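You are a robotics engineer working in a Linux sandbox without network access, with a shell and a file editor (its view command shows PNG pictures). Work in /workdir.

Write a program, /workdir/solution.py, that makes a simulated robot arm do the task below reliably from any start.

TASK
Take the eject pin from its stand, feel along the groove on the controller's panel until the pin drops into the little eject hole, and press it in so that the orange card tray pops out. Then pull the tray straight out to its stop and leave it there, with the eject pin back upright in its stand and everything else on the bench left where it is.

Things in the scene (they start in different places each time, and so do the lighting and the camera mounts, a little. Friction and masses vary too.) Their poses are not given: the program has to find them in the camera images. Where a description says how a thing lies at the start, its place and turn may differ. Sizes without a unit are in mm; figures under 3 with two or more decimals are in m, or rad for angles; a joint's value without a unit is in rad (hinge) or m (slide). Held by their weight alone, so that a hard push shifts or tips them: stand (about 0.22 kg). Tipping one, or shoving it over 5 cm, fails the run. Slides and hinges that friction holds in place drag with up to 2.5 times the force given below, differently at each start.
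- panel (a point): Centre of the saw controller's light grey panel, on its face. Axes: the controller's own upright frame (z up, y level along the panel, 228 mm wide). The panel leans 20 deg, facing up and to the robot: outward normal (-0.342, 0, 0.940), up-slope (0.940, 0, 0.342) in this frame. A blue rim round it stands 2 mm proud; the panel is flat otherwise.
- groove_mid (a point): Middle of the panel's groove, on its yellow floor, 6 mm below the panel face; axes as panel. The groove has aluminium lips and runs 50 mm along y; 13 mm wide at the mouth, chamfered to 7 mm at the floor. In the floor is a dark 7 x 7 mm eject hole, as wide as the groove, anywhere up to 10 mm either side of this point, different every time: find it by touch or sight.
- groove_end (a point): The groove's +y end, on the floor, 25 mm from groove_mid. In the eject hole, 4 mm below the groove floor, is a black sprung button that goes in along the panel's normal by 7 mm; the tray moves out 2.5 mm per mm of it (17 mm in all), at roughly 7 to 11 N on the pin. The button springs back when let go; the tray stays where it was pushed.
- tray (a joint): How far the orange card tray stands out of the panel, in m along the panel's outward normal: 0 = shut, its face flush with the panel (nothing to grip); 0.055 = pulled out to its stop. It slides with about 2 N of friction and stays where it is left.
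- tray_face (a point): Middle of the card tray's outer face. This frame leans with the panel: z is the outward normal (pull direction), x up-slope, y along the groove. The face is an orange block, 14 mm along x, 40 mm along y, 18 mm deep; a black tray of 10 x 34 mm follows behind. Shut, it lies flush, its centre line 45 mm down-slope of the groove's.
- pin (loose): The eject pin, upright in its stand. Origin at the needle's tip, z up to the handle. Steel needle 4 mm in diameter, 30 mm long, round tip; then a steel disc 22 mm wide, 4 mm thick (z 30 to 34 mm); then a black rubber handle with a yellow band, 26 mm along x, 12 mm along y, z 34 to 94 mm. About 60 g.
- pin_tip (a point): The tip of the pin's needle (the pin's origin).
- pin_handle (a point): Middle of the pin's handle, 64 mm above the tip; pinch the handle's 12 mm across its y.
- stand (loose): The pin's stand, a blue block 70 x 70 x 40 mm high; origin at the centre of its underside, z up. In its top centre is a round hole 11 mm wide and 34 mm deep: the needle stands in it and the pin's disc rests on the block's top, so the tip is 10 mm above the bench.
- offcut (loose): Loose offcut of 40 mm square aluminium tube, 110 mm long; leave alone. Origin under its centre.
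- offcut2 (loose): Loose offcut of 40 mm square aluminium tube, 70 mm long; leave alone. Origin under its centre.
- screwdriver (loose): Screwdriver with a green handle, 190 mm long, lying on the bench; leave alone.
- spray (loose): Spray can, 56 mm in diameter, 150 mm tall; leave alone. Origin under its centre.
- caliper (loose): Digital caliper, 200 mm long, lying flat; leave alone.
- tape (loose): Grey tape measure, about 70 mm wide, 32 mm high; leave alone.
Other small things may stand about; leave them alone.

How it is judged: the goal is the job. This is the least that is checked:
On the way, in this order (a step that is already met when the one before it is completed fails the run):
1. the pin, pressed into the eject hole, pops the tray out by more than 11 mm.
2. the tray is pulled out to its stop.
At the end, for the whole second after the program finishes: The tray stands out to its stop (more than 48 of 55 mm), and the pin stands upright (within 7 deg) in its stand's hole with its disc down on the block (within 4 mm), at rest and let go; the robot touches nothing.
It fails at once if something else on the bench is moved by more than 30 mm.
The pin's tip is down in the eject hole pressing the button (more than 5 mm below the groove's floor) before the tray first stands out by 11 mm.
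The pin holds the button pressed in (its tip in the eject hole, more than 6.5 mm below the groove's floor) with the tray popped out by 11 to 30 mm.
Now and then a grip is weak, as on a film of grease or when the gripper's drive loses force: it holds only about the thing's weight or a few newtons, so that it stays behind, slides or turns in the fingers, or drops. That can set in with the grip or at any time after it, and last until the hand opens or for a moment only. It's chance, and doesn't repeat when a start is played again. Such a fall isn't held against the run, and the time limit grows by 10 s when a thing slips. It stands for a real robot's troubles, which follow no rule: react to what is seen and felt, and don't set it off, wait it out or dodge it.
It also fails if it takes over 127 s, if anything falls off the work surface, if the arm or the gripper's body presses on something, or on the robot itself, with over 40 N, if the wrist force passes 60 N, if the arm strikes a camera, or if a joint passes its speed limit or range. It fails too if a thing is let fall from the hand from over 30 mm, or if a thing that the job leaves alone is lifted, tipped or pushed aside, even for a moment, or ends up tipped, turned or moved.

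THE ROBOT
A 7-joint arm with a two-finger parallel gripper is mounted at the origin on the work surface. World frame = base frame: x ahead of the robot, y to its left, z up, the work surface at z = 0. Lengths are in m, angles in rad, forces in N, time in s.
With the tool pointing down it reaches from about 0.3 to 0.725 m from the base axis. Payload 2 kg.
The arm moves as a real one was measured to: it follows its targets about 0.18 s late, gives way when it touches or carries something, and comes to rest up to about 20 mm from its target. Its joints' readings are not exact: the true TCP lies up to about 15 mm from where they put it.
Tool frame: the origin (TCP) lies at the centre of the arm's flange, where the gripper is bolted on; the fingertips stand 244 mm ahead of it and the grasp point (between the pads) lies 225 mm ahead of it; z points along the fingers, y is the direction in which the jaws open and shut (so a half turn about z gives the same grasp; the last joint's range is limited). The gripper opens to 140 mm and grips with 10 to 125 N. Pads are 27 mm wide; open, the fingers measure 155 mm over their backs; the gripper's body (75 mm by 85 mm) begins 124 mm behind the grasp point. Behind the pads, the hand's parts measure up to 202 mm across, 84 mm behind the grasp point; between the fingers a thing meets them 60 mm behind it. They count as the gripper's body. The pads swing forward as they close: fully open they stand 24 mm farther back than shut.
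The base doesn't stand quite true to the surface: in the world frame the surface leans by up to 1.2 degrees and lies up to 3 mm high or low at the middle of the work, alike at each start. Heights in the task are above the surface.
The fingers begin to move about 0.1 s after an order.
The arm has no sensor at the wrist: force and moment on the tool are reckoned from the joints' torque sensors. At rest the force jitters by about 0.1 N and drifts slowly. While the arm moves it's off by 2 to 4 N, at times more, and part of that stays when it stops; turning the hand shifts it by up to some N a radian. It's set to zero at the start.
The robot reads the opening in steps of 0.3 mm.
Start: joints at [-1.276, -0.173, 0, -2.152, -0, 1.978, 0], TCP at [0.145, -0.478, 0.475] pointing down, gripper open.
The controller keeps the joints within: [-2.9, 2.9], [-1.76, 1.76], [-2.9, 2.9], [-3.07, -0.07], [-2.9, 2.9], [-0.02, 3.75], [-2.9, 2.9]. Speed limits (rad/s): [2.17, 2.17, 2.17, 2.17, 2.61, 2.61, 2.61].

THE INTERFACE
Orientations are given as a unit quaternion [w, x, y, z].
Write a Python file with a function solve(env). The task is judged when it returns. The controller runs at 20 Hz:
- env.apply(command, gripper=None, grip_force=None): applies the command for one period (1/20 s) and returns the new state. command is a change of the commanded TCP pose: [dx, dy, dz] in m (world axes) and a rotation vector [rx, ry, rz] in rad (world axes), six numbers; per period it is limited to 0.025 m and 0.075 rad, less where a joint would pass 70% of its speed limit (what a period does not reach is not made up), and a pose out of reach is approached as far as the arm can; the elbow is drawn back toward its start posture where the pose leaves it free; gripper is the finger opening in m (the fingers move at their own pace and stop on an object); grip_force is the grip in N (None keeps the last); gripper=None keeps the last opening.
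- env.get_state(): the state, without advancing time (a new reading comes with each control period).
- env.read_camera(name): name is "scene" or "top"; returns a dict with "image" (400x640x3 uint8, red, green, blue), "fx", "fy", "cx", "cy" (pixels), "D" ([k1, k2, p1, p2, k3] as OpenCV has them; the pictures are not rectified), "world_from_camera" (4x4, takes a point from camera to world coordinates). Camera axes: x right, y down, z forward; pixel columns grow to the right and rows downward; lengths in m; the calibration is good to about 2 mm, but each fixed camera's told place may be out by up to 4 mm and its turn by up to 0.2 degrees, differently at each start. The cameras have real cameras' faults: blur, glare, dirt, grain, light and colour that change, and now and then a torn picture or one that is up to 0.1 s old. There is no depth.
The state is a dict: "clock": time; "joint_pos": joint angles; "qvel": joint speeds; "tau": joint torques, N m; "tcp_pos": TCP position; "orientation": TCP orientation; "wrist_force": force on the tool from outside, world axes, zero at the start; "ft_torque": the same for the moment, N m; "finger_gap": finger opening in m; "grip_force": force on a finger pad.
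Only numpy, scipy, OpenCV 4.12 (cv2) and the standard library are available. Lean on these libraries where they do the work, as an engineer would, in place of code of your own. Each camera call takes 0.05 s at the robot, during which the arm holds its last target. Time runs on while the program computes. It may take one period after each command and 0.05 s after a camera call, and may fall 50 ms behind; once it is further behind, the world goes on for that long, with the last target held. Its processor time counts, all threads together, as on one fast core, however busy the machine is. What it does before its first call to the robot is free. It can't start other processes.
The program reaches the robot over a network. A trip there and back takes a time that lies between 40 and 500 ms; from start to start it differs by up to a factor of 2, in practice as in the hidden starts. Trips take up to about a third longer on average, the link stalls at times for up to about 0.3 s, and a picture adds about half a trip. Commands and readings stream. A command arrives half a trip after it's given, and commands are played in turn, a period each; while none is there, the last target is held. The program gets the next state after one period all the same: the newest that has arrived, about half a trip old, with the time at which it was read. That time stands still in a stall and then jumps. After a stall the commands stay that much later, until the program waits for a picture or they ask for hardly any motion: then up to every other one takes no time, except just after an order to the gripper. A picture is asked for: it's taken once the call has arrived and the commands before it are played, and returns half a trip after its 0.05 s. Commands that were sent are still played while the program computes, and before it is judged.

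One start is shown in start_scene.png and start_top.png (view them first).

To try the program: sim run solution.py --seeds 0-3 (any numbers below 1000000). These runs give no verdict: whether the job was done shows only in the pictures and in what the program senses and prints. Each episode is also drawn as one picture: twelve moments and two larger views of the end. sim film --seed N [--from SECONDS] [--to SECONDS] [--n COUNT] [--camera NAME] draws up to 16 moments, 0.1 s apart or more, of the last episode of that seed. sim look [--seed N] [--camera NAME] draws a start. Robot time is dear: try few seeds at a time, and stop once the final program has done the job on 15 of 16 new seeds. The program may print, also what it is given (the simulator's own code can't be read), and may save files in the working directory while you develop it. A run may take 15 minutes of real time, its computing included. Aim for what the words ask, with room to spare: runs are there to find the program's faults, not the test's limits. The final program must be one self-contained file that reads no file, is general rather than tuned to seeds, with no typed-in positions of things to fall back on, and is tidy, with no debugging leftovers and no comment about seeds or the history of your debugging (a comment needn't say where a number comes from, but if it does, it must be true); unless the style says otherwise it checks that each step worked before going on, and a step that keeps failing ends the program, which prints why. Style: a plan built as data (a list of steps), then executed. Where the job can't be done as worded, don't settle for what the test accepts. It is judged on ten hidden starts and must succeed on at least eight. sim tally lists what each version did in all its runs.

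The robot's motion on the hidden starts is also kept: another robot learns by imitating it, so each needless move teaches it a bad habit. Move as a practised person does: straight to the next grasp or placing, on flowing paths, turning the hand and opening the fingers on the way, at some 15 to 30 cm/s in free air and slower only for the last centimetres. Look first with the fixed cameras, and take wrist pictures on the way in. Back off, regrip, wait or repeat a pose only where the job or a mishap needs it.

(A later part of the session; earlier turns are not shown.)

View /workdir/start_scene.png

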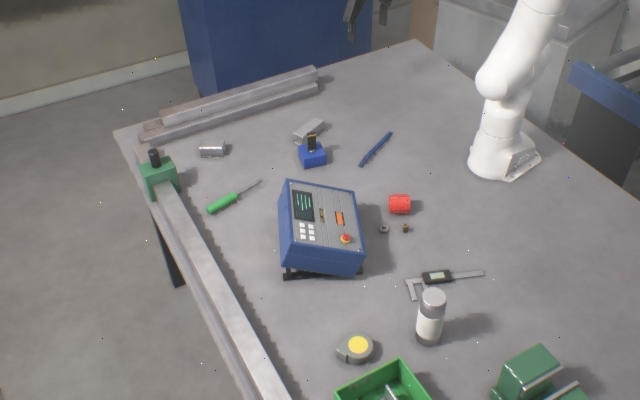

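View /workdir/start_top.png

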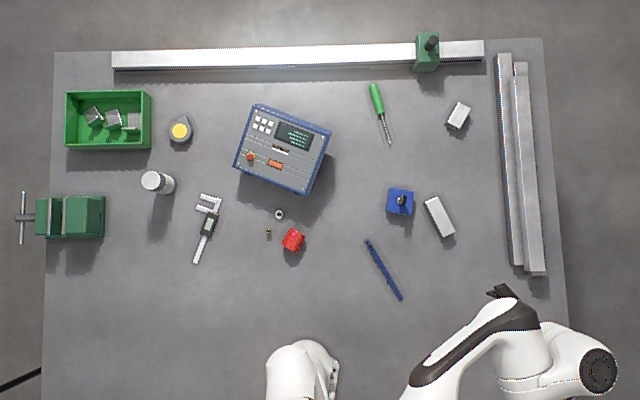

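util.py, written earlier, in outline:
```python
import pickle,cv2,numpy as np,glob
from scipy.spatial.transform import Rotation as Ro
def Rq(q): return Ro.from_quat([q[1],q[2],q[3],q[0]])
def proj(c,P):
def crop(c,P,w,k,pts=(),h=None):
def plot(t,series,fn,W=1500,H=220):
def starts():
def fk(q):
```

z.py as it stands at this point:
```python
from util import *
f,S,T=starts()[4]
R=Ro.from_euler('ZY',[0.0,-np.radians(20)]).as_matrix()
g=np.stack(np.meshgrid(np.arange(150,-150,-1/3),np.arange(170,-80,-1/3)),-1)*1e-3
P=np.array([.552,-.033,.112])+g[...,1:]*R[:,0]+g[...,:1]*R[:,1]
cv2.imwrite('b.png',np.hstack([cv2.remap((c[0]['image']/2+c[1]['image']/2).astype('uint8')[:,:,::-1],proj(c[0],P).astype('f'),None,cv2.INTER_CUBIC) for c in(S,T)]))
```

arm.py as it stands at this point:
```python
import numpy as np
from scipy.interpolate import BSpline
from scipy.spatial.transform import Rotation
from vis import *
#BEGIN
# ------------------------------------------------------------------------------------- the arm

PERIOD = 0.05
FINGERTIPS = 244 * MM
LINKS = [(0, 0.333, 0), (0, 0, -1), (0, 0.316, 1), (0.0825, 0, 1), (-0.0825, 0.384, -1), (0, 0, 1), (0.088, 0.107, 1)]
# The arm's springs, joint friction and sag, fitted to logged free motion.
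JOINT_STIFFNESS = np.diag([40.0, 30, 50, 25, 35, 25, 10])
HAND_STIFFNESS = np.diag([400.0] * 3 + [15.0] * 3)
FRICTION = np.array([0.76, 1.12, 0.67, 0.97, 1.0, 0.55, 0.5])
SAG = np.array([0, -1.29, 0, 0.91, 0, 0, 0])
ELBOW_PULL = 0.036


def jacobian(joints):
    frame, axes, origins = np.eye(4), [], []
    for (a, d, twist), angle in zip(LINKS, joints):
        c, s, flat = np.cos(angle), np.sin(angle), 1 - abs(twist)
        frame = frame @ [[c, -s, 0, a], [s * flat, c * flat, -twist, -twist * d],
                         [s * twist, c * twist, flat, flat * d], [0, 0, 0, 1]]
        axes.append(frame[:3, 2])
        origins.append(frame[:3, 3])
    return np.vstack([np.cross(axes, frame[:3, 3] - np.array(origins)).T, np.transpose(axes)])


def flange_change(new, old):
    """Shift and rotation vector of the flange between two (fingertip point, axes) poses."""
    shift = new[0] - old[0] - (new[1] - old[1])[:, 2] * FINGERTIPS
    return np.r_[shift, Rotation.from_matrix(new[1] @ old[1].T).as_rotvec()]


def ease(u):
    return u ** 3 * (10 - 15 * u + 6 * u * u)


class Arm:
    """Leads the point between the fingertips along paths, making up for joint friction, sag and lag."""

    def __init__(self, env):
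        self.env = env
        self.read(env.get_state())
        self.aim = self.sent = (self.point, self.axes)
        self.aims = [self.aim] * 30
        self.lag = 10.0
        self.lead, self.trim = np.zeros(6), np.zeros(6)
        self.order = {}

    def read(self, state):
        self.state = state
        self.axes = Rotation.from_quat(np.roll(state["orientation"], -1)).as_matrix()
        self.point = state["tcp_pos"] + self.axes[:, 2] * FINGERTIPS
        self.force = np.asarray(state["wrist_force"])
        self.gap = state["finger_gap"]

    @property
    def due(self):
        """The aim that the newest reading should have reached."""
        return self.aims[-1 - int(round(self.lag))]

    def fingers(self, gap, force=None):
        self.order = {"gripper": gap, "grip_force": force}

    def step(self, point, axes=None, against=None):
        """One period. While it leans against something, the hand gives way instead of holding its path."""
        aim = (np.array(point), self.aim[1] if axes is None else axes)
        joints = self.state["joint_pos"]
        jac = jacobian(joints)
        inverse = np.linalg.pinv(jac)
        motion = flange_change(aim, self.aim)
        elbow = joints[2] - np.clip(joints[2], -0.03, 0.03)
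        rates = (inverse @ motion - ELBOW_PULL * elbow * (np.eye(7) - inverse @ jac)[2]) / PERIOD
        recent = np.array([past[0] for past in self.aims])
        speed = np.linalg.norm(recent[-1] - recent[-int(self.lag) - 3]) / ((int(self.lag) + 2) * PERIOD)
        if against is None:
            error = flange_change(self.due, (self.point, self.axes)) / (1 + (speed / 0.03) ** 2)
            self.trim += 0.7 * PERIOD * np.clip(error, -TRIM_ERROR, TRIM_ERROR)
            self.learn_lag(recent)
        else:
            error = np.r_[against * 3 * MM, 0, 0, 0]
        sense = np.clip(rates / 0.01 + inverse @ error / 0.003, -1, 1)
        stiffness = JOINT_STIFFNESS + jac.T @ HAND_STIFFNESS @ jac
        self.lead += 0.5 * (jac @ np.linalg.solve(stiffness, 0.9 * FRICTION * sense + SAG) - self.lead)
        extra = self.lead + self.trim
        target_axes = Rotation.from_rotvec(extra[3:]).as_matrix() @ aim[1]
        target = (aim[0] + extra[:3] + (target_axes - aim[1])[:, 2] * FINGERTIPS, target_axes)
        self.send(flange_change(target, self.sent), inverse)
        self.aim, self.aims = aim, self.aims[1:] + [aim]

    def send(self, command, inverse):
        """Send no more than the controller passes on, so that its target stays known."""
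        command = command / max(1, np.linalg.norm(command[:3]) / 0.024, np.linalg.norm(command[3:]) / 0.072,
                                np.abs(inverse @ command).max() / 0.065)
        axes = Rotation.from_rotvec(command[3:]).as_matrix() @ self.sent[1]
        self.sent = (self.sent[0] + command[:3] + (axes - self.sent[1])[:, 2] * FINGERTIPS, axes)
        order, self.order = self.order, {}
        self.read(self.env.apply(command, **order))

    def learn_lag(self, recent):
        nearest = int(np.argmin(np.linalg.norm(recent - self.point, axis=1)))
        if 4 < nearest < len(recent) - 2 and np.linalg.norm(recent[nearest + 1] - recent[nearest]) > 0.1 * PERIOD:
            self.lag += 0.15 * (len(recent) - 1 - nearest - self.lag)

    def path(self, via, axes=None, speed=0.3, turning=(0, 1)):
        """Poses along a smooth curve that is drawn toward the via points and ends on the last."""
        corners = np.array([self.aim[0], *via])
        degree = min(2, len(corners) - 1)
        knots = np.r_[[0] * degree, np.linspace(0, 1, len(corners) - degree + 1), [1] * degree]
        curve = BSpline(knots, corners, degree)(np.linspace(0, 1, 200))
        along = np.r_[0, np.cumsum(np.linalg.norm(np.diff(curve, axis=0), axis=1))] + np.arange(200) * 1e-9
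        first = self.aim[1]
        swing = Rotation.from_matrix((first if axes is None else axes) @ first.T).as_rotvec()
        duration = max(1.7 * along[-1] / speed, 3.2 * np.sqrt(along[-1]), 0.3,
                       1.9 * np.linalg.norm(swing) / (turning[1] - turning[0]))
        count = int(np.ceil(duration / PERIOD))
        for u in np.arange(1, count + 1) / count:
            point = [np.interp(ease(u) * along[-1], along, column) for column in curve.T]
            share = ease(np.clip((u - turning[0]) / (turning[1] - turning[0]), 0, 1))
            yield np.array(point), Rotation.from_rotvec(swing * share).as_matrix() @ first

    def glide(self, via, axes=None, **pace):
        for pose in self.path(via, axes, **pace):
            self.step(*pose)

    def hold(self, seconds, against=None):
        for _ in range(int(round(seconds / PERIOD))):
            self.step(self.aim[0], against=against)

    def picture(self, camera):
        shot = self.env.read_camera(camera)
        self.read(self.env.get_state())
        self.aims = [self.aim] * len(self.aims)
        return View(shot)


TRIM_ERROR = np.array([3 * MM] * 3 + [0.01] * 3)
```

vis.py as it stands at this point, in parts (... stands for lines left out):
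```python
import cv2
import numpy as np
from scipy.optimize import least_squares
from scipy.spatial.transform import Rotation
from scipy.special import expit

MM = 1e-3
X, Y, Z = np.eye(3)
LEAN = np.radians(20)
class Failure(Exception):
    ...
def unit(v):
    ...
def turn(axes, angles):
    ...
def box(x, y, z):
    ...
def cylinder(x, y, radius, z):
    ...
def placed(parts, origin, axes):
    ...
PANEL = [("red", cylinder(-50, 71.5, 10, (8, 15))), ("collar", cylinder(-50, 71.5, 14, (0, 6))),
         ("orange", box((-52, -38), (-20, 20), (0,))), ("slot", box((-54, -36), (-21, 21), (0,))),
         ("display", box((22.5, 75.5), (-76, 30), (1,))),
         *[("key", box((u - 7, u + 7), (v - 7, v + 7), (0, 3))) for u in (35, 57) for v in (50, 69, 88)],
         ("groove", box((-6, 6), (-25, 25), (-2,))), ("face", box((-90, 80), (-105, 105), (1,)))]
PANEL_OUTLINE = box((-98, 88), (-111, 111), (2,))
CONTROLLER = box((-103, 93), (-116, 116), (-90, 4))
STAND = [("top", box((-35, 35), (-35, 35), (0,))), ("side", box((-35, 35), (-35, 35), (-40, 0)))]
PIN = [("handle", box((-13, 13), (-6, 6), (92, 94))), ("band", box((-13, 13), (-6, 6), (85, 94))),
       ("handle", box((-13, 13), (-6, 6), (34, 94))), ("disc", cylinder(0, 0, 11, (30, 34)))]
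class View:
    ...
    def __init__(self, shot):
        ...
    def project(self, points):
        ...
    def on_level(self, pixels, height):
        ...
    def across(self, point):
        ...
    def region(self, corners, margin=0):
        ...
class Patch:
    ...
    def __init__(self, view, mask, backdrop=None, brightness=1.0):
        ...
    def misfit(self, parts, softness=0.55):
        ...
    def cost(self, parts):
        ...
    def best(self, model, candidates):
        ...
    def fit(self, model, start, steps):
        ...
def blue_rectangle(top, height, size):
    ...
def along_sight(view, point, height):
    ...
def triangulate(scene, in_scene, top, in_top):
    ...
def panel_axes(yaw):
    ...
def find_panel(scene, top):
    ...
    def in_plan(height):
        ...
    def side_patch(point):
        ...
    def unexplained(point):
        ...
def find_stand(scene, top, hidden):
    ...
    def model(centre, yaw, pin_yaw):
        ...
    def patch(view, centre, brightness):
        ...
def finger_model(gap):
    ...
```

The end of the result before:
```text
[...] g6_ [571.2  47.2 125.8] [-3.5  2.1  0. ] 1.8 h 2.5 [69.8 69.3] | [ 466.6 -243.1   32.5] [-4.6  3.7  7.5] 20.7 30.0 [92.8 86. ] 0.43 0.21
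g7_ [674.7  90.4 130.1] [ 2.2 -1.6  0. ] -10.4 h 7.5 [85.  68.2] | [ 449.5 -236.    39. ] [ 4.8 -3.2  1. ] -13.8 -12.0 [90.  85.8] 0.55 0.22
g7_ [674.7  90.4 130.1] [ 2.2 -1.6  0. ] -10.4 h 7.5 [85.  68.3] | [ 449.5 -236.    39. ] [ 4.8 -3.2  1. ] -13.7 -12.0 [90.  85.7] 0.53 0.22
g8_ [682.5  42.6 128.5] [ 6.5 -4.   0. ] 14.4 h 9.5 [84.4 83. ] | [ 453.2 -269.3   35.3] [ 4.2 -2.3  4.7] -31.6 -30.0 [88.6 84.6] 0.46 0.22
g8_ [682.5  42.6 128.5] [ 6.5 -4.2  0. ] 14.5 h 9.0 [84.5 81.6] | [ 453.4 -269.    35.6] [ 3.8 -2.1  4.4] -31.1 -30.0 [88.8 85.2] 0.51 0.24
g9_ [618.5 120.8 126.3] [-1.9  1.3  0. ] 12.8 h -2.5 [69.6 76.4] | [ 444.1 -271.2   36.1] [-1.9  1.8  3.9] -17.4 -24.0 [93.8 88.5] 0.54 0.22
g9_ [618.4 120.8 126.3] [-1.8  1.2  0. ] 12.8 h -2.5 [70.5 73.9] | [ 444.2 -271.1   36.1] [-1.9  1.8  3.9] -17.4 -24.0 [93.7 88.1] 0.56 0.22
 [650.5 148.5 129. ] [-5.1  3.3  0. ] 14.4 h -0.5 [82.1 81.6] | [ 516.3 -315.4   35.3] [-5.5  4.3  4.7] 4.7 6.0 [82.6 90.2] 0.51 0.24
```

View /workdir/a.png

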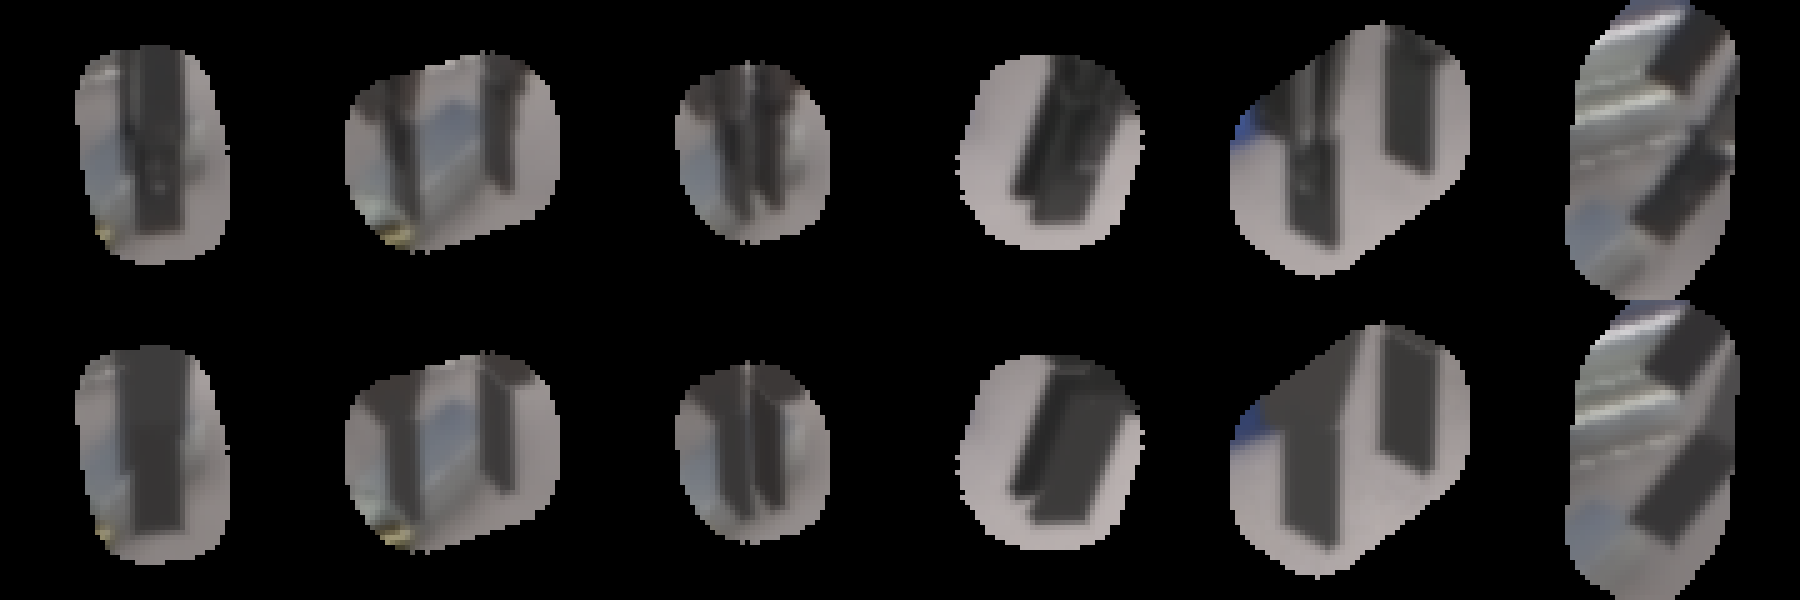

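```bash
cd /workdir; python3 - <<'E'
s=open('arm.py').read()
s=s.replace("def step(self, point, axes=None, against=None):","def step(self, point, axes=None, push=None):")
s=s.replace("While it leans against something, the hand gives way instead of holding its path.","While it pushes with a force, the hand gives way instead of holding its path.")
s=s.replace("        if against is None:\n","        torque = SAG\n        if push is None:\n")
s=s.replace("            error = np.r_[against * 3 * MM, 0, 0, 0]\n","            error = np.r_[unit(push) * 3 * MM, 0, 0, 0]\n            torque = SAG + jac.T @ np.r_[push, np.cross(aim[1][:, 2] * FINGERTIPS, push)]\n")
s=s.replace("sense + SAG)","sense + torque)").replace("against=None","push=None").replace("against=against","push=push")
s=s.replace("        self.env = env\n","        self.env = env\n        self.trail = []\n")
s=s.replace("""        self.gap = state["finger_gap"]
""","""        self.gap = state["finger_gap"]
        self.trail = self.trail[-40:] + [(state["clock"], self.point)]

    def pace(self, direction, span=0.15):
        \"\"\"Measured speed along a direction over about the last span seconds.\"\"\"
        now, point = self.trail[-1]
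        then, earlier = next((past for past in reversed(self.trail) if past[0] <= now - span), self.trail[0])
        return (point - earlier) @ direction / max(now - then, PERIOD)
""")
s=s.replace("    def hold(self",'''    def touch(self, goal, direction, doubt):
        """Line up with the goal, close in, and creep on until something stops the hand; returns where."""
        start = self.aim[0]
        distance = (goal - start) @ direction
        aside = goal - start - distance * direction
        gone, speed, stopped = 0.0, 0.0, 0
        while (self.point - goal) @ direction < doubt + 10 * MM and gone < distance + doubt + 50 * MM:
            speed = min(speed + 0.4 * PERIOD, np.sqrt(CREEP ** 2 + 0.35 * max(distance - doubt - gone, 0)))
            gone += speed * PERIOD
            self.step(start + gone * direction + aside * ease(min(gone / min(0.6 * distance, 35 * MM), 1)))
            behind = (self.due[0] - self.point) @ direction
            under_way = (self.point - start) @ direction > 3 * MM
            blocked = behind > (2 * MM if under_way else 10 * MM) and self.pace(direction) < 0.2 * CREEP
            stopped = stopped + 1 if blocked else 0
            if stopped >= 2:
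                return self.point.copy()
        raise Failure("the hand met nothing where it should have")

    def rest(self, point):
        """Take a place that the hand is held at as its aim."""
        self.aim = (np.array(point), self.aim[1])
        self.aims = [self.aim] * len(self.aims)

    def hold(self''')
s=s.replace("        self.aims = [self.aim] * len(self.aims)\n        return View","        self.rest(self.aim[0])\n        return View")
s=s.replace("\n\nTRIM_ERROR = np.array([3 * MM] * 3 + [0.01] * 3)\n","").replace("ELBOW_PULL = 0.036\n","ELBOW_PULL = 0.036\nTRIM_ERROR = np.array([3 * MM] * 3 + [0.01] * 3)\nCREEP = 0.02\n")
open('arm.py','w').write(s)
E
cat > task.py <<'E'
from vis import *
from arm import *
#BEGIN
DOWN = turn("x", np.pi)
def see_hand(arm, view, backdrop, offset, extra=()):
    tip=arm.point+offset; R=arm.axes
    f=finger_model(arm.gap)
    if (view.eye-tip)@R[:,1]<0:f=f[::-1]
    parts=f[0]+list(extra)+f[1];ac=view.across(tip);h=arm.gap*500+8
    pa=Patch(view,view.region(tip+box((-14,14),(-h,h),(-40,0))@R.T,8),backdrop)
    m=lambda x:placed(parts,tip+x@ac,R)
    x=pa.best(m,np.mgrid[-3:4,-3:4].reshape(2,-1).T*.006);x=pa.fit(m,x,[.003]*2)
    print('hand',x*1e3,pa.explained)
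    return offset+x@ac
def solve(env):
    arm=Arm(env)
    top=arm.picture('top');scene=arm.picture('scene')
    o,ax,hole,_=find_panel(scene,top); c,py,e=find_stand(scene,top,o+CONTROLLER@ax.T); py=e['yaw']; n=ax[:,2]
    print(o,c,py,hole)
    A=turn('z',py)@DOWN; arm.fingers(.044,60)
    arm.glide([c+.13*Z,c+.105*Z],A); arm.hold(.15)
    d=see_hand(arm,arm.picture('scene'),scene,np.zeros(3))
    p=arm.touch(c-d,-Z,8*MM); s=unit(c-scene.eye); d=d+s*(c-d-p)[2]/s[2]; print('touch',d*1e3,(c-d-p)*1e3)
    arm.rest(p); arm.glide([c-d+7*MM*Z]); arm.hold(.3); arm.fingers(0,60); arm.hold(1.0); g=arm.point.copy(); print('grip',(g+d-c)*1e3,arm.gap,arm.state['grip_force'])
    L=(g+d-c)[2]+.03
    side=-np.sign(hole+1e-6); land=o+ax[:,1]*(hole+side*9*MM)
    hov=land+n*(L+.025)-d; c2=hov+n*.05
    arm.glide([np.r_[g[:2],c2[2]+.01],c2,hov],ax@DOWN,turning=(.25,.95)); arm.hold(.15)
    pin=placed(PIN,Z*L,DOWN)
    d2=see_hand(arm,arm.picture('scene'),scene,d,pin)
    loc=lambda:(arm.point+arm.axes[:,2]*L+d2-o)@ax*1e3
    goal=land+n*(L-.006)-d2
    p=arm.touch(goal,-n,5*MM); print('land',loc())
    base=goal+n*((p-goal)@n-.002); arm.rest(base); arm.hold(.3,-4*n); z0=loc()[2]
    for i in range(70):
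        arm.step(base-side*ax[:,1]*i*.012*PERIOD,push=-4*n)
        if loc()[2]<z0-2.5: break
    print('drop',i,loc())
    arm.rest(arm.point-n*.008)
    for i in range(30): arm.step(arm.aim[0],push=-n*min(15,2+i))
    print('press',loc()); arm.rest(arm.point)
    arm.glide([arm.point+n*.11,np.r_[g[:2],c2[2]+.01],g+.055*Z],A,turning=(.2,.85)); arm.hold(.15)
    d3=see_hand(arm,arm.picture('scene'),scene,d,pin)
    p=arm.touch(g,-Z,4*MM); print('seat',(p-g)*1e3); arm.rest(p); arm.hold(.2); arm.fingers(.05); arm.hold(.4)
    t=o-.045*ax[:,0]-d2
    arm.fingers(.062)
    arm.glide([g+.1*Z,np.r_[g[:2],.22],t+.12*n,t+.05*n,t+.005*n],ax@DOWN,turning=(.3,.8)); arm.hold(.3); arm.fingers(0,40); arm.hold(1); print('tray',(arm.point-t)@ax*1e3,arm.gap)
    arm.rest(arm.point); b=arm.point.copy()
    p=arm.touch(b+.038*n,n,3*MM); print('pull',(p-b)@ax*1e3,arm.gap)
    arm.rest(p); arm.hold(.2,n); arm.fingers(.062); arm.hold(.4); arm.glide([p+.08*n]); arm.picture('scene')
E
cat > build.py <<'E'
import sys
src=open('vis.py').read()+'\n\n'+'\n\n'.join(open(f).read().split('#BEGIN\n')[1] for f in('arm.py','task.py'))
src=src.replace('from scipy.optimize','from scipy.interpolate import BSpline\nfrom scipy.optimize',1)
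open('solution.py','w').write(src)
open('dev.py','w').write(src+open('harness.py').read())
E
cat > harness.py <<'E'

import pickle as _pk, traceback as _tb
np.set_printoptions(precision=2,suppress=True,linewidth=170)
_solve=solve; _LOG=[]; _PICS=[]; _st=Arm.step
def _step(self,point,axes=None,push=None):
    _st(self,point,axes,push); _LOG.append(dict(s=self.state,aim=self.aim,due=self.due,sent=self.sent,push=push,lag=self.lag,trim=self.trim.copy(),point=self.point))
Arm.step=_step
class _Env:
    def __init__(s,e): s.e=e; s.get_state=e.get_state; s.apply=e.apply
    def read_camera(s,n):
        r=s.e.read_camera(n); _PICS.append((n,r,s.e.get_state(),len(_LOG))); return r
def solve(env):
    try: _solve(_Env(env))
    except Exception: print(_tb.format_exc())
    fn='/workdir/data/r%05d.pkl'%(int(abs(_PICS[0][1]['world_from_camera'][0,3])*1e8)%100000)
    _pk.dump((_LOG,_PICS),open(fn,'wb')); print(fn)
E
cat > pl.py <<'E'
from util import *
import sys
log,pics=pickle.load(open(sys.argv[1],'rb'))
if len(sys.argv)>2: log=[l for l in log if float(sys.argv[2])<=l['s']['clock']<=float(sys.argv[3])]
t=np.array([l['s']['clock'] for l in log]);A=[l['aim'][1]*[1,-1,-1] for l in log]
P=np.array([l['point'] for l in log])
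plot(t,[('pos',(P-(P[0] if len(sys.argv)>2 else 0))*1e3),('err (hand frame, z up)',np.clip([(l['point']-l['due'][0])@a*1e3 for l,a in zip(log,A)],-12,12)),('lead',[(l['sent'][0]-l['aim'][0])@a*1e3 for l,a in zip(log,A)]),('F',[l['s']['wrist_force']@a for l,a in zip(log,A)]),('gap,grip,lag',[[min(l['s']['finger_gap']*1e3,70),l['s']['grip_force'],l['lag']] for l in log])],'a.png',W=1800)
ims=[crop(r,s['tcp_pos']+Rq(s['orientation']).apply([0,0,.26]),80,5) for n,r,s,i in pics[2:] if n=='scene']
while len(ims)%4: ims.append(ims[0]*0)
cv2.imwrite('b.png',np.vstack([np.hstack(ims[i:i+4]) for i in range(0,len(ims),4)]))
E
python3 build.py; sim run dev.py --seeds 0; python3 pl.py $(ls -t data/r*|head -1)
```

View /workdir/a.png

View /workdir/b.png

```text
seed 0: ran (36.3 s, 0.25 s of it while the program computed)
  peaks (forces smoothed over 0.04 s; joint_speed as a share of its limit): {'wrist_N': 25.69, 'joint_speed': 0.25}
  printed:
    [0.67 0.06 0.14] [ 0.45 -0.18  0.05] -0.5831609922389612 0.01
    hand [11.68  2.59] 0.9608125859856155
    touch [-4.33 16.93  7.99] [ -6.16 -10.14   0.  ]
    grip [0.4  0.43 6.19] 0.010881 58.188804388046265
    hand [ 2.13 -2.93] 0.9498796951838122
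    land [ 1.01  0.96 -3.46]
    drop 34 [ 0.74 10.65 -6.34]
    press [  2.01  12.01 -10.5 ]
    hand [-4.37 -0.99] 0.9612812932736938
    seat [ 1.21  0.71 -0.12]
    tray [-1.76  3.93  8.29] 0.036828
    pull [ 0.16 -0.4  45.84] 0.036828
    /workdir/data/r33253.pkl
seed 0 drawn, picture: /workdir/pics/film_11_0.png
1 run
```

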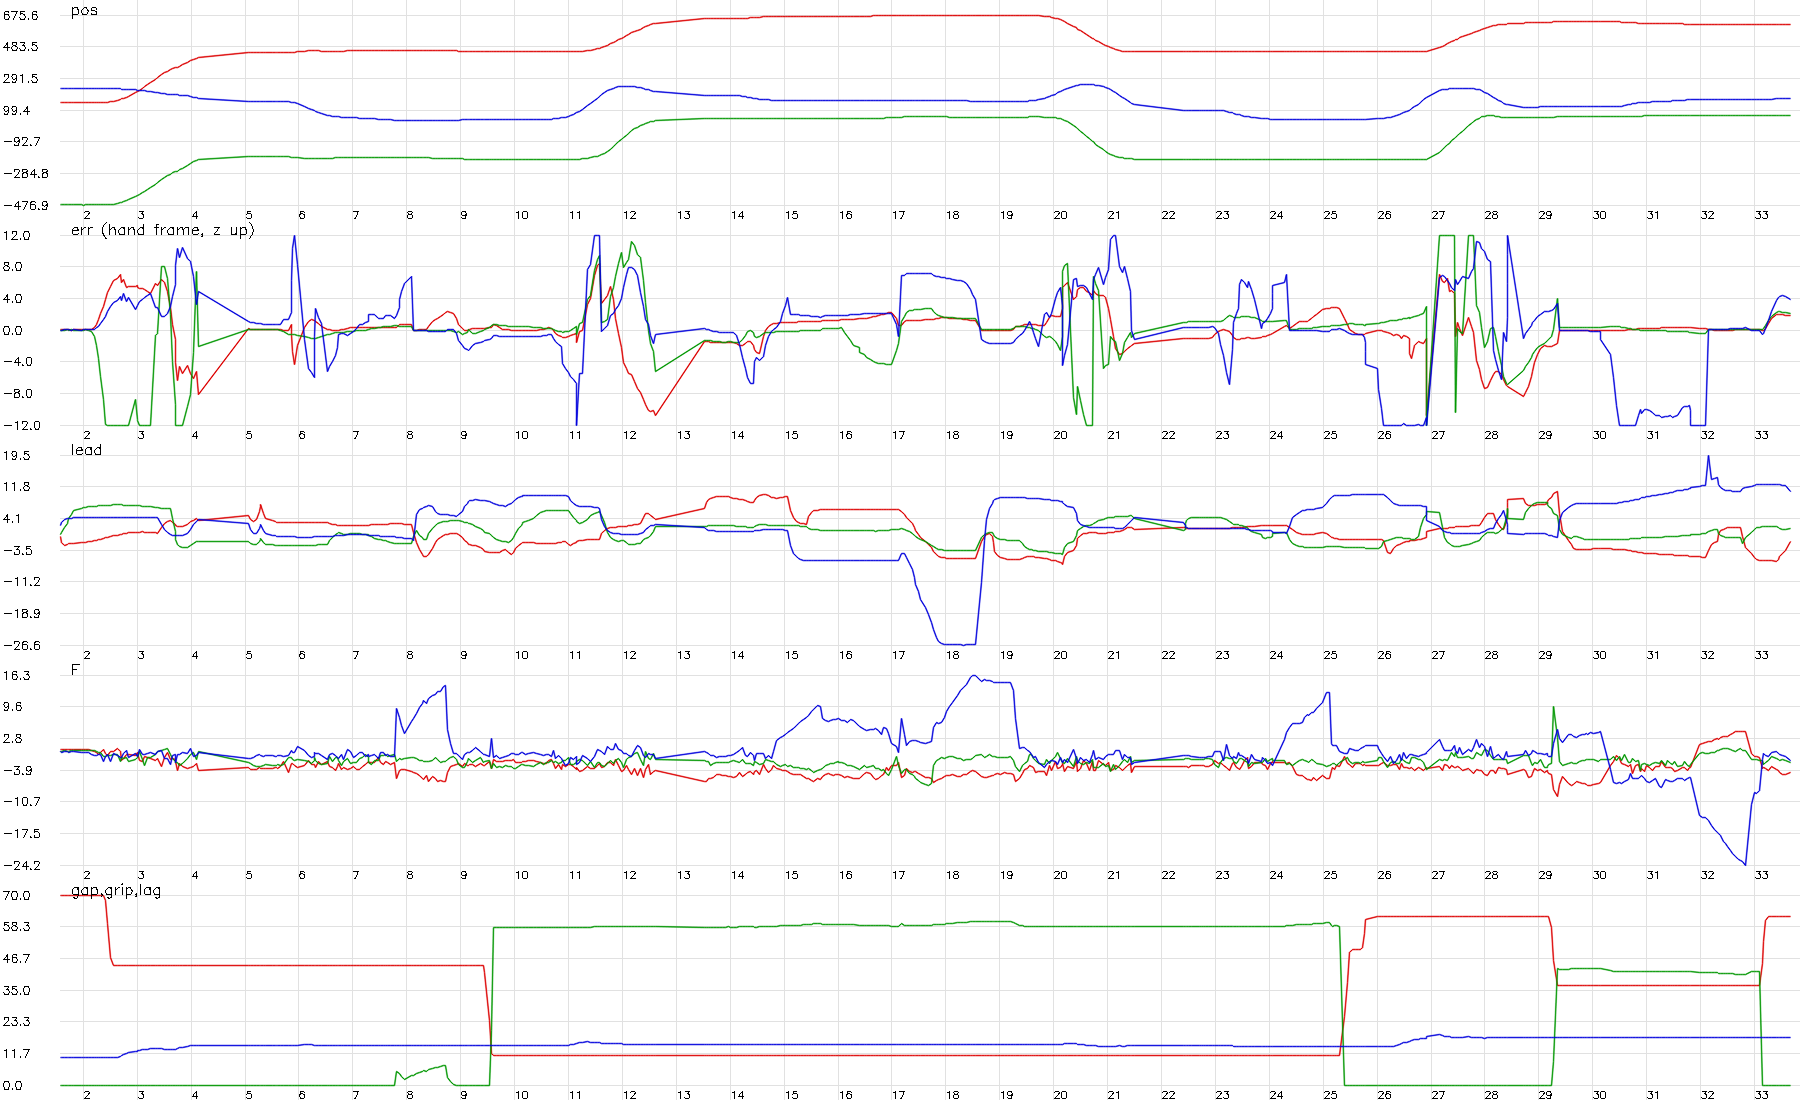

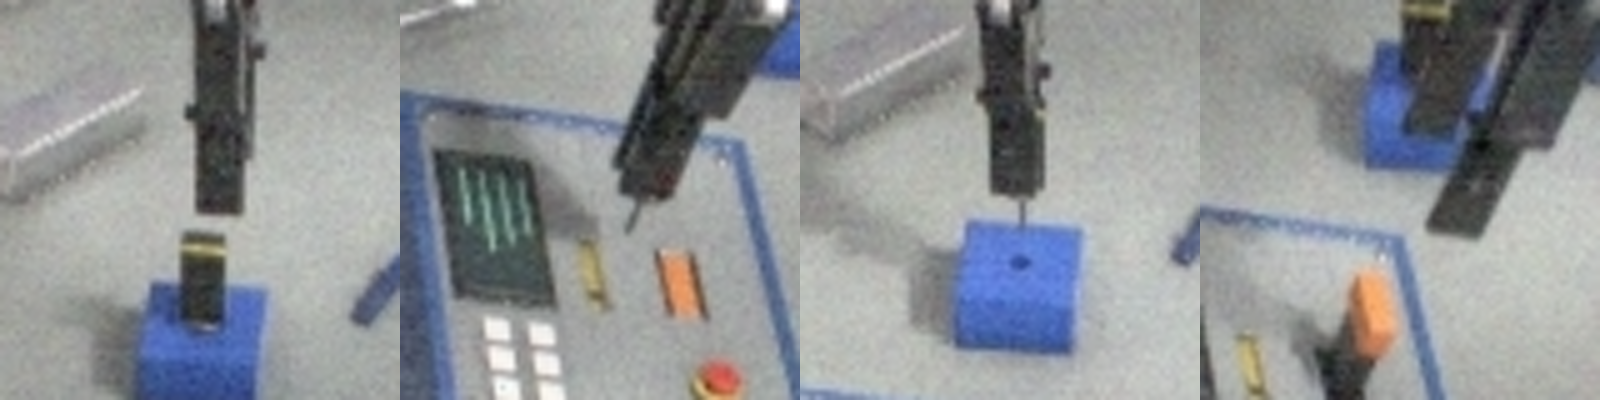

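```bash
cd /workdir; cat > z.py <<'E'
from util import *
from vis import *
np.set_printoptions(precision=2,suppress=True,linewidth=170)
log,pics=pickle.load(open('data/r33253.pkl','rb'))
o,ax,h,_=find_panel(View(pics[1][1]),View(pics[0][1]))
for l in log:
    if 14.6<l['s']['clock']<19.6: print('%.2f'%l['s']['clock'],(l['point']+Rq(l['s']['orientation']).apply([0,0,.036])-o)@ax*1e3,(l['aim'][0]-o)@ax*1e3,l['s']['wrist_force']@ax)
for p in pics: print(p[2]['clock'],p[2]['joint_pos'],p[2]['qvel'])
cv2.imwrite('b.png',np.hstack([crop(p[1],o-.03*ax[:,0],50,8) for p in pics[1:]]))
E
python3 z.py; sim film --seed 0 --from 7 --to 20 --n 16
```

View /workdir/b.png

```text
14.61 [  6.46 -12.48 -12.72] [  7.39 -12.22   9.3 ] [-2.76 -2.58 -0.51]
14.66 [  7.31 -12.41 -13.56] [  7.39 -12.22   8.3 ] [-3.55 -1.67 -1.55]
14.71 [  7.8  -12.38 -14.25] [  7.39 -12.22   7.3 ] [-4.45 -1.94 -0.79]
14.76 [  8.09 -12.36 -14.89] [  7.39 -12.22   6.3 ] [-3.84 -2.15 -1.58]
14.81 [  8.21 -12.33 -15.6 ] [  7.39 -12.22   5.3 ] [-3.04 -2.06 -0.04]
14.86 [  8.26 -12.29 -16.39] [  7.39 -12.22   4.3 ] [-3.73 -2.81  2.26]
14.93 [  8.38 -12.26 -16.59] [  7.39 -12.22   3.3 ] [-3.87 -3.26  2.91]
14.97 [  8.38 -12.25 -16.61] [  7.39 -12.22   2.3 ] [-4.02 -2.89  3.24]
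15.02 [  8.38 -12.26 -16.63] [  7.39 -12.22   1.3 ] [-4.1  -2.83  3.55]
15.07 [  8.4  -12.26 -16.64] [  7.39 -12.22   0.3 ] [-4.32 -3.11  4.14]
15.12 [  8.44 -12.27 -16.65] [  7.39 -12.22  17.36] [-4.62 -3.04  4.44]
15.18 [  8.45 -12.28 -16.66] [  7.39 -12.22  17.36] [-4.86 -3.33  4.87]
15.22 [  8.47 -12.29 -16.69] [  7.39 -12.22  17.36] [-4.83 -3.38  5.55]
15.28 [  8.49 -12.29 -16.74] [  7.39 -12.22  17.36] [-4.93 -3.46  6.08]
15.31 [  8.5  -12.29 -16.76] [  7.39 -12.22  17.36] [-4.82 -3.72  6.38]
15.36 [  8.52 -12.29 -16.8 ] [  7.39 -12.22  17.36] [-5.23 -3.67  6.74]
15.41 [  8.53 -12.3  -16.83] [  7.39 -12.22  17.36] [-5.73 -3.89  7.28]
15.45 [  8.54 -12.3  -16.87] [  7.39 -11.62  17.36] [-5.79 -3.68  7.74]
15.50 [  8.56 -12.3  -16.9 ] [  7.39 -11.02  17.36] [-6.18 -4.08  8.63]
15.55 [  8.57 -12.31 -16.94] [  7.39 -10.42  17.36] [-6.34 -4.41  8.9 ]
15.62 [  8.59 -12.31 -16.98] [ 7.39 -9.82 17.36] [-5.8  -4.13  9.8 ]
15.67 [  8.6  -12.29 -17.01] [ 7.39 -9.22 17.36] [-5.95 -3.92  9.67]
15.72 [  8.75 -12.1  -16.88] [ 7.39 -8.62 17.36] [-5.3  -3.56  7.14]
15.77 [  8.8  -12.01 -16.83] [ 7.39 -8.02 17.36] [-4.81 -3.06  6.55]
15.82 [  8.79 -12.   -16.83] [ 7.39 -7.42 17.36] [-4.78 -2.79  6.48]
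15.87 [  8.79 -12.   -16.83] [ 7.39 -6.82 17.36] [-4.87 -2.64  6.71]
15.91 [  8.79 -12.01 -16.84] [ 7.39 -6.22 17.36] [-5.04 -2.48  6.79]
15.96 [  8.78 -12.01 -16.84] [ 7.39 -5.62 17.36] [-4.9 -2.3  6.9]
16.01 [  8.78 -12.01 -16.85] [ 7.39 -5.02 17.36] [-4.99 -2.18  7.14]
16.01 [  8.78 -12.01 -16.85] [ 7.39 -4.42 17.36] [-4.99 -2.18  7.14]
16.02 [  8.78 -12.02 -16.85] [ 7.39 -3.82 17.36] [-4.98 -2.25  7.1 ]
16.07 [  8.83 -11.99 -16.82] [ 7.39 -3.22 17.36] [-5.18 -2.32  6.66]
16.12 [  8.89 -11.95 -16.79] [ 7.39 -2.62 17.36] [-5.59 -2.51  6.67]
16.18 [  8.93 -11.89 -16.76] [ 7.39 -2.02 17.36] [-5.43 -2.97  6.19]
16.23 [  8.95 -11.85 -16.75] [ 7.39 -1.42 17.36] [-5.53 -3.04  6.8 ]
16.28 [  8.96 -11.81 -16.73] [ 7.39 -0.82 17.36] [-5.86 -3.3   6.72]
16.40 [  9.01 -11.57 -16.64] [ 7.39 -0.22 17.36] [-5.7  -3.93  5.43]
16.40 [  9.01 -11.57 -16.64] [ 7.39  0.38 17.36] [-5.7  -3.93  5.43]
16.48 [  9.06 -11.29 -16.61] [ 7.39  0.98 17.36] [-4.64 -3.07  4.61]
16.53 [  9.12 -11.05 -16.61] [ 7.39  1.58 17.36] [-4.53 -3.43  4.44]
16.60 [  9.21 -10.64 -16.61] [ 7.39  2.18 17.36] [-4.77 -3.13  4.74]
16.65 [  9.29 -10.27 -16.6 ] [ 7.39  2.78 17.36] [-5.52 -3.04  4.63]
16.70 [  9.38  -9.82 -16.6 ] [ 7.39  3.38 17.36] [-5.97 -3.52  4.94]
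16.75 [  9.48  -9.32 -16.59] [ 7.39  3.98 17.36] [-5.76 -3.59  4.58]
16.80 [  9.58  -8.77 -16.59] [ 7.39  4.58 17.36] [-5.2  -3.99  3.59]
16.85 [  9.68  -8.2  -16.58] [ 7.39  5.18 17.36] [-4.83 -3.78  5.11]
16.89 [  9.77  -7.71 -16.58] [ 7.39  5.78 17.36] [-3.46 -4.7   4.91]
16.94 [  9.87  -7.11 -16.58] [ 7.39  6.38 17.36] [-4.16 -5.1   3.93]
16.99 [  9.92  -6.42 -16.62] [ 7.39  6.98 17.36] [-3.09 -3.88  1.78]
17.07 [  9.08  -4.05 -17.89] [ 7.39  7.58 17.36] [-3.08 -1.07  1.11]
17.12 [  8.13  -2.57 -19.52] [ 7.39  8.18 17.36] [-2.4  -2.95 -0.27]
17.18 [  8.65  -1.43 -20.67] [ 7.95 -2.52  8.48] [-5.53 -4.66  7.1 ]
17.23 [  9.26  -0.81 -20.6 ] [ 7.95 -2.52  8.48] [-5.03 -3.88  3.55]
17.27 [  9.34  -0.34 -20.44] [ 7.95 -2.52  8.48] [-3.56 -3.84  1.35]
17.32 [  9.37  -0.07 -20.43] [ 7.95 -2.52  8.48] [-4.26 -4.63  2.2 ]
17.38 [  9.44  -0.06 -20.44] [ 7.95 -2.52  8.48] [-4.39 -4.82  2.38]
17.43 [  9.44  -0.02 -20.43] [ 7.95 -2.52  8.48] [-4.33 -5.36  2.37]
17.44 [  9.44  -0.01 -20.43] [ 7.95 -2.52  8.48] [-4.37 -5.66  2.38]
17.48 [  9.44   0.02 -20.43] [ 7.95 -2.52  8.48] [-4.59 -6.22  2.19]
17.53 [  9.46   0.08 -20.42] [ 7.95 -2.52  8.48] [-4.85 -6.71  1.98]
17.62 [  9.49   0.16 -20.42] [ 7.95 -2.52  8.48] [-5.56 -6.99  1.79]
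17.68 [  9.49   0.19 -20.42] [ 7.95 -2.52  8.48] [-5.59 -7.29  1.87]
17.73 [  9.48   0.17 -20.43] [ 7.95 -2.52  8.48] [-5.69 -6.74  2.05]
17.77 [  9.54  -0.33 -20.67] [ 7.95 -2.52  8.48] [-6.68 -3.09  5.21]
17.82 [  9.64  -0.72 -20.78] [ 7.95 -2.52  8.48] [-6.1  -1.84  6.29]
17.87 [  9.7   -0.86 -20.8 ] [ 7.95 -2.52  8.48] [-5.97 -1.75  6.03]
17.92 [  9.75  -0.96 -20.83] [ 7.95 -2.52  8.48] [-5.77 -1.33  6.22]
17.97 [  9.74  -1.01 -20.9 ] [ 7.95 -2.52  8.48] [-5.39 -1.43  7.32]
18.02 [  9.73  -1.04 -20.97] [ 7.95 -2.52  8.48] [-5.2  -1.34  8.45]
18.02 [  9.73  -1.04 -20.97] [ 7.95 -2.52  8.48] [-5.2  -1.34  8.45]
18.07 [  9.7   -1.07 -21.03] [ 7.95 -2.52  8.48] [-5.06 -0.99  9.53]
18.12 [  9.67  -1.09 -21.11] [ 7.95 -2.52  8.48] [-4.94 -1.04 10.37]
18.22 [  9.61  -1.14 -21.24] [ 7.95 -2.52  8.48] [-5.39 -1.41 12.06]
18.27 [  9.59  -1.16 -21.31] [ 7.95 -2.52  8.48] [-5.4  -1.41 13.03]
18.32 [  9.54  -1.19 -21.41] [ 7.95 -2.52  8.48] [-4.9  -1.95 13.59]
18.38 [  9.5   -1.21 -21.62] [ 7.95 -2.52  8.48] [-4.88 -1.73 14.42]
18.38 [  9.5   -1.21 -21.62] [ 7.95 -2.52  8.48] [-4.88 -1.73 14.42]
18.38 [  9.5   -1.21 -21.62] [ 7.95 -2.52  8.48] [-4.88 -1.73 14.42]
18.45 [  9.44  -1.22 -22.34] [ 7.95 -2.52  8.48] [-4.16 -1.78 15.78]
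18.50 [  9.41  -1.22 -23.01] [ 7.95 -2.52  8.48] [-4.06 -1.41 16.25]
18.55 [  9.4   -1.21 -23.68] [ 7.95 -2.52  8.48] [-4.23 -0.9  16.35]
18.67 [  9.38  -1.2  -24.85] [ 9.17 -1.07 12.35] [-5.39 -0.64 15.06]
18.72 [  9.37  -1.19 -25.13] [ 9.17 -1.07 12.54] [-5.63 -1.28 15.46]
18.76 [  9.36  -1.19 -25.28] [ 9.17 -1.07 13.04] [-5.58 -0.97 15.17]
18.81 [  9.37  -1.19 -25.38] [ 9.16 -1.08 13.97] [-5.29 -0.71 15.09]
18.86 [  9.36  -1.2  -25.41] [ 9.16 -1.1  15.46] [-5.21 -0.96 15.04]
18.88 [  9.36  -1.19 -25.42] [ 9.14 -1.16 17.58] [-5.11 -1.11 14.84]
18.91 [  9.36  -1.2  -25.42] [ 9.1  -1.29 20.43] [-4.81 -1.16 14.77]
18.96 [  9.36  -1.2  -25.42] [ 9.02 -1.54 24.06] [-4.72 -1.26 14.75]
19.01 [  9.36  -1.19 -25.42] [ 8.88 -1.98 28.52] [-4.92 -1.25 14.77]
19.09 [  9.36  -1.2  -25.42] [ 8.65 -2.7  33.82] [-4.51 -1.32 14.72]
19.14 [  9.36  -1.2  -25.42] [ 8.29 -3.85 39.96] [-4.66 -1.17 14.72]
19.20 [  9.36  -1.2  -25.42] [ 7.75 -5.58 46.9 ] [-4.74 -1.   14.81]
19.25 [  9.51  -0.99 -25.28] [ 6.96 -8.07 54.55] [-4.95 -1.9  13.02]
19.30 [  9.8   -0.66 -24.9 ] [  5.87 -11.55  62.78] [-6.31 -3.27  7.01]
19.37 [  9.78  -0.61 -24.43] [  4.4  -16.21  71.36] [-5.83 -4.19  0.76]
19.42 [  9.8   -0.6  -24.05] [  2.51 -22.23  80.05] [-4.8  -3.01  0.8 ]
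19.46 [  9.81  -0.6  -23.51] [  0.16 -29.69  88.56] [-3.93 -2.45  0.98]
19.51 [  9.78  -0.62 -22.47] [ -2.64 -38.59  96.62] [-3.71 -2.09  0.33]
19.56 [  9.82  -0.68 -20.97] [ -5.88 -48.86 104.02] [-2.95 -0.54  0.13]
19.58 [  9.84  -0.73 -20.06] [ -9.49 -60.34 110.63] [-3.34 -0.46 -0.52]
0.5167 [-1.28 -0.17 -0.   -2.16 -0.    1.98  0.  ] [-0.  0. -0.  0.  0.  0.  0.]
1.2667 [-1.28 -0.17 -0.   -2.16 -0.    1.98  0.  ] [-0.  0.  0. -0.  0.  0.  0.]
5.0 [-0.7  -0.16  0.3  -2.35  0.06  2.2   0.15] [ 0.01  0.01 -0.01  0.01 -0.   -0.   -0.  ]
13.4083 [-0.1   0.06  0.23 -2.12 -0.26  2.48  0.6 ] [ 0.02  0.   -0.02  0.01  0.    0.   -0.  ]
22.3583 [-0.2  -0.03 -0.21 -2.35 -0.01  2.31  0.17] [-0.01  0.    0.01 -0.    0.    0.   -0.  ]
34.7333 [ 0.14 -0.18  0.06 -2.26 -0.23  2.39  0.63] [ 0.  0. -0.  0.  0. -0. -0.]
picture: /workdir/pics/part_0_0.png
```

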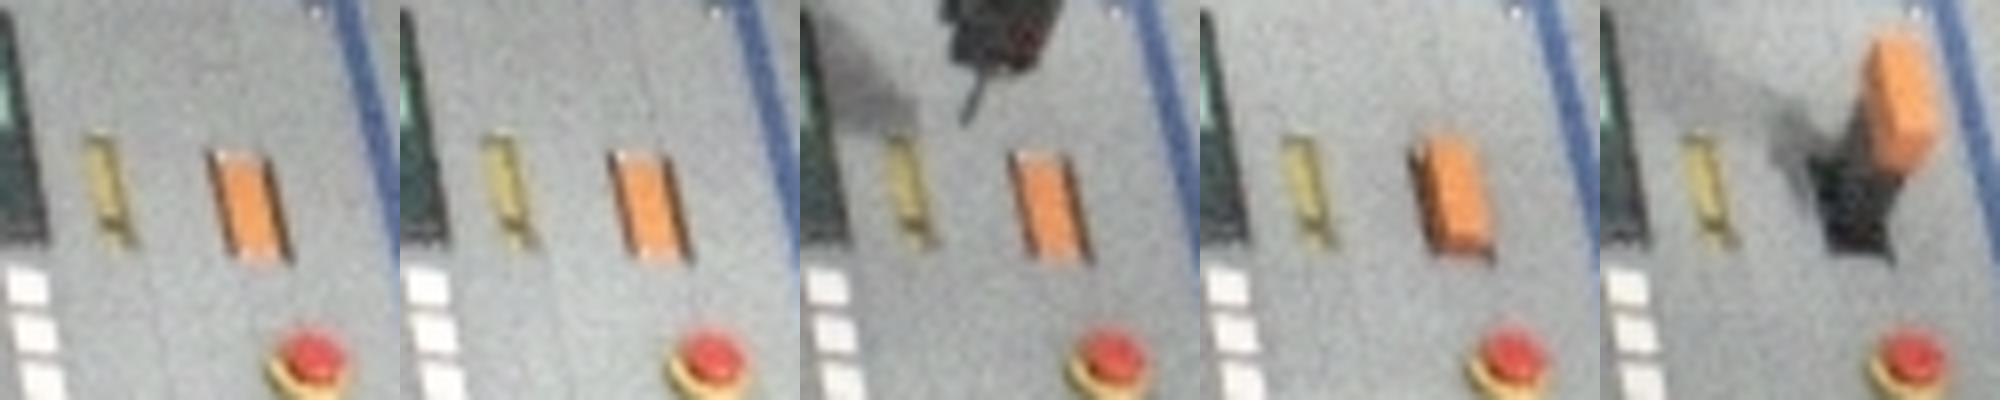

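```bash
cd /workdir; python3 - <<'E'
s=open('task.py').read()
s=s.replace("    d=see_hand(","    see_hand(arm,arm.picture('scene'),scene,np.zeros(3))\n    d=see_hand(")
s=s.replace("    d2=see_hand(","    see_hand(arm,arm.picture('scene'),scene,d,pin)\n    d2=see_hand(").replace("    d3=see_hand(","    see_hand(arm,arm.picture('scene'),scene,d,pin)\n    d3=see_hand(")
s=s.replace("min(15,2+i)","min(24,5+1.5*i)").replace("range(30)","range(34)")
open('task.py','w').write(s)
E
python3 build.py; sim run dev.py --seeds 2-4
```

```text
seed 2: ran (35.73 s, 0.23 s of it while the program computed)
  peaks (forces smoothed over 0.04 s; joint_speed as a share of its limit): {'wrist_N': 32.8, 'joint_speed': 0.31}
  printed:
    [0.55 0.05 0.13] [ 0.46 -0.26  0.03] -0.4559034560254652 0.0045000000000000005
    hand [ 7.12 12.95] 0.9193949837678335
    hand [ 2.54 10.79] 0.9223472833252998
    touch [ 2.81 10.49 -5.31] [-2.32 -3.03  0.  ]
    grip [0.54 0.05 5.83] 0.01116 59.08439040184021
    hand [ 1.39 -0.53] 0.9317562022361338
    hand [ 1.75 -1.33] 0.9261852999111764
    land [ 1.11 -5.78 -2.19]
    drop 30 [ 0.84  4.58 -5.55]
    press [  0.61   5.39 -14.8 ]
    hand [0.16 0.81] 0.9633082561880616
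    hand [-0.01  0.39] 0.9601848980141957
    seat [1.9  1.08 6.26]
    tray [0.2  0.68 8.69] 0.037107
    pull [ 0.08 -0.88 38.09] 0.037107
    /workdir/data/r94990.pkl
seed 3: ran (35.08 s, 0.26 s of it while the program computed)
  peaks (forces smoothed over 0.04 s; joint_speed as a share of its limit): {'wrist_N': 22.19, 'joint_speed': 0.37}
  printed:
    [ 0.59 -0.03  0.13] [ 0.45 -0.23  0.04] 0.002991515227970384 -0.0015
    hand [4.41 5.24] 0.9762499933123527
    hand [-1.2   3.38] 0.9746487423855612
    touch [ 2.65  2.43 -1.56] [-1.17 -1.36  0.  ]
    grip [-0.3   0.77  5.64] 0.01116 58.19116817053878
    hand [3.26 0.55] 0.9631918451174063
    hand [3.14 0.45] 0.9564628504510567
    land [-1.89  7.63 -7.2 ]
    drop 33 [-2.93 -0.84 -9.86]
    press [ -2.74  -1.86 -19.7 ]
    hand [0.18 0.9 ] 0.9544067685586832
    hand [0.21 0.69] 0.9549065984185253
    seat [ 1.29 -0.61 -0.04]
    tray [-1.38  1.51  8.8 ] 0.037107
    pull [-0.29 -0.76 37.93] 0.037107
    /workdir/data/r21103.pkl
seed 4: ran (29.23 s, 0.26 s of it while the program computed)
  peaks (forces smoothed over 0.04 s; joint_speed as a share of its limit): {'wrist_N': 28.43, 'joint_speed': 0.45}
  printed:
    [ 0.68 -0.    0.13] [ 0.56 -0.19  0.04] 0.03777380420713935 -0.002
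    hand [3.51 4.31] 0.978811581841981
    hand [2.45 3.84] 0.9793209518521812
    touch [-0.81  3.6  -2.7 ] [-1.34 -0.62  0.  ]
    grip [ 0.05 -0.66  7.83] 0.01116 58.182286620140076
    hand [ 3.3  -2.13] 0.9592415317969795
    hand [ 2.84 -2.15] 0.9653623452057281
    land [-3.54  6.11 -1.62]
    drop 1 [ 2.38  7.07 -7.97]
    press [ 2.03  6.73 -9.23]
    hand [1.39 0.1 ] 0.9638884854177288
    hand [-0.52 -0.73] 0.9638609389621382
    seat [ 1.1   0.44 -1.78]
    tray [1.4  0.44 6.75] 0.0
    Traceback (most recent call last):
      File "/workdir/dev.py", line 475, in solve
        try: _solve(_Env(env))
             ~~~~~~^^^^^^^^^^^
      File "/workdir/dev.py", line 461, in solve
        p=arm.touch(b+.038*n,n,3*MM); print('pull',(p-b)@ax*1e3,arm.gap)
      File "/workdir/dev.py", line 395, in touch
        raise Failure("the hand met nothing where it should have")
    program.Failure: the hand met nothing where it should have
    
    /workdir/data/r91861.pkl
seed 2 drawn, picture: /workdir/pics/film_14_2.png
seed 3 drawn, picture: /workdir/pics/film_14_3.png
seed 4 drawn, picture: /workdir/pics/film_14_4.png
3 run
```

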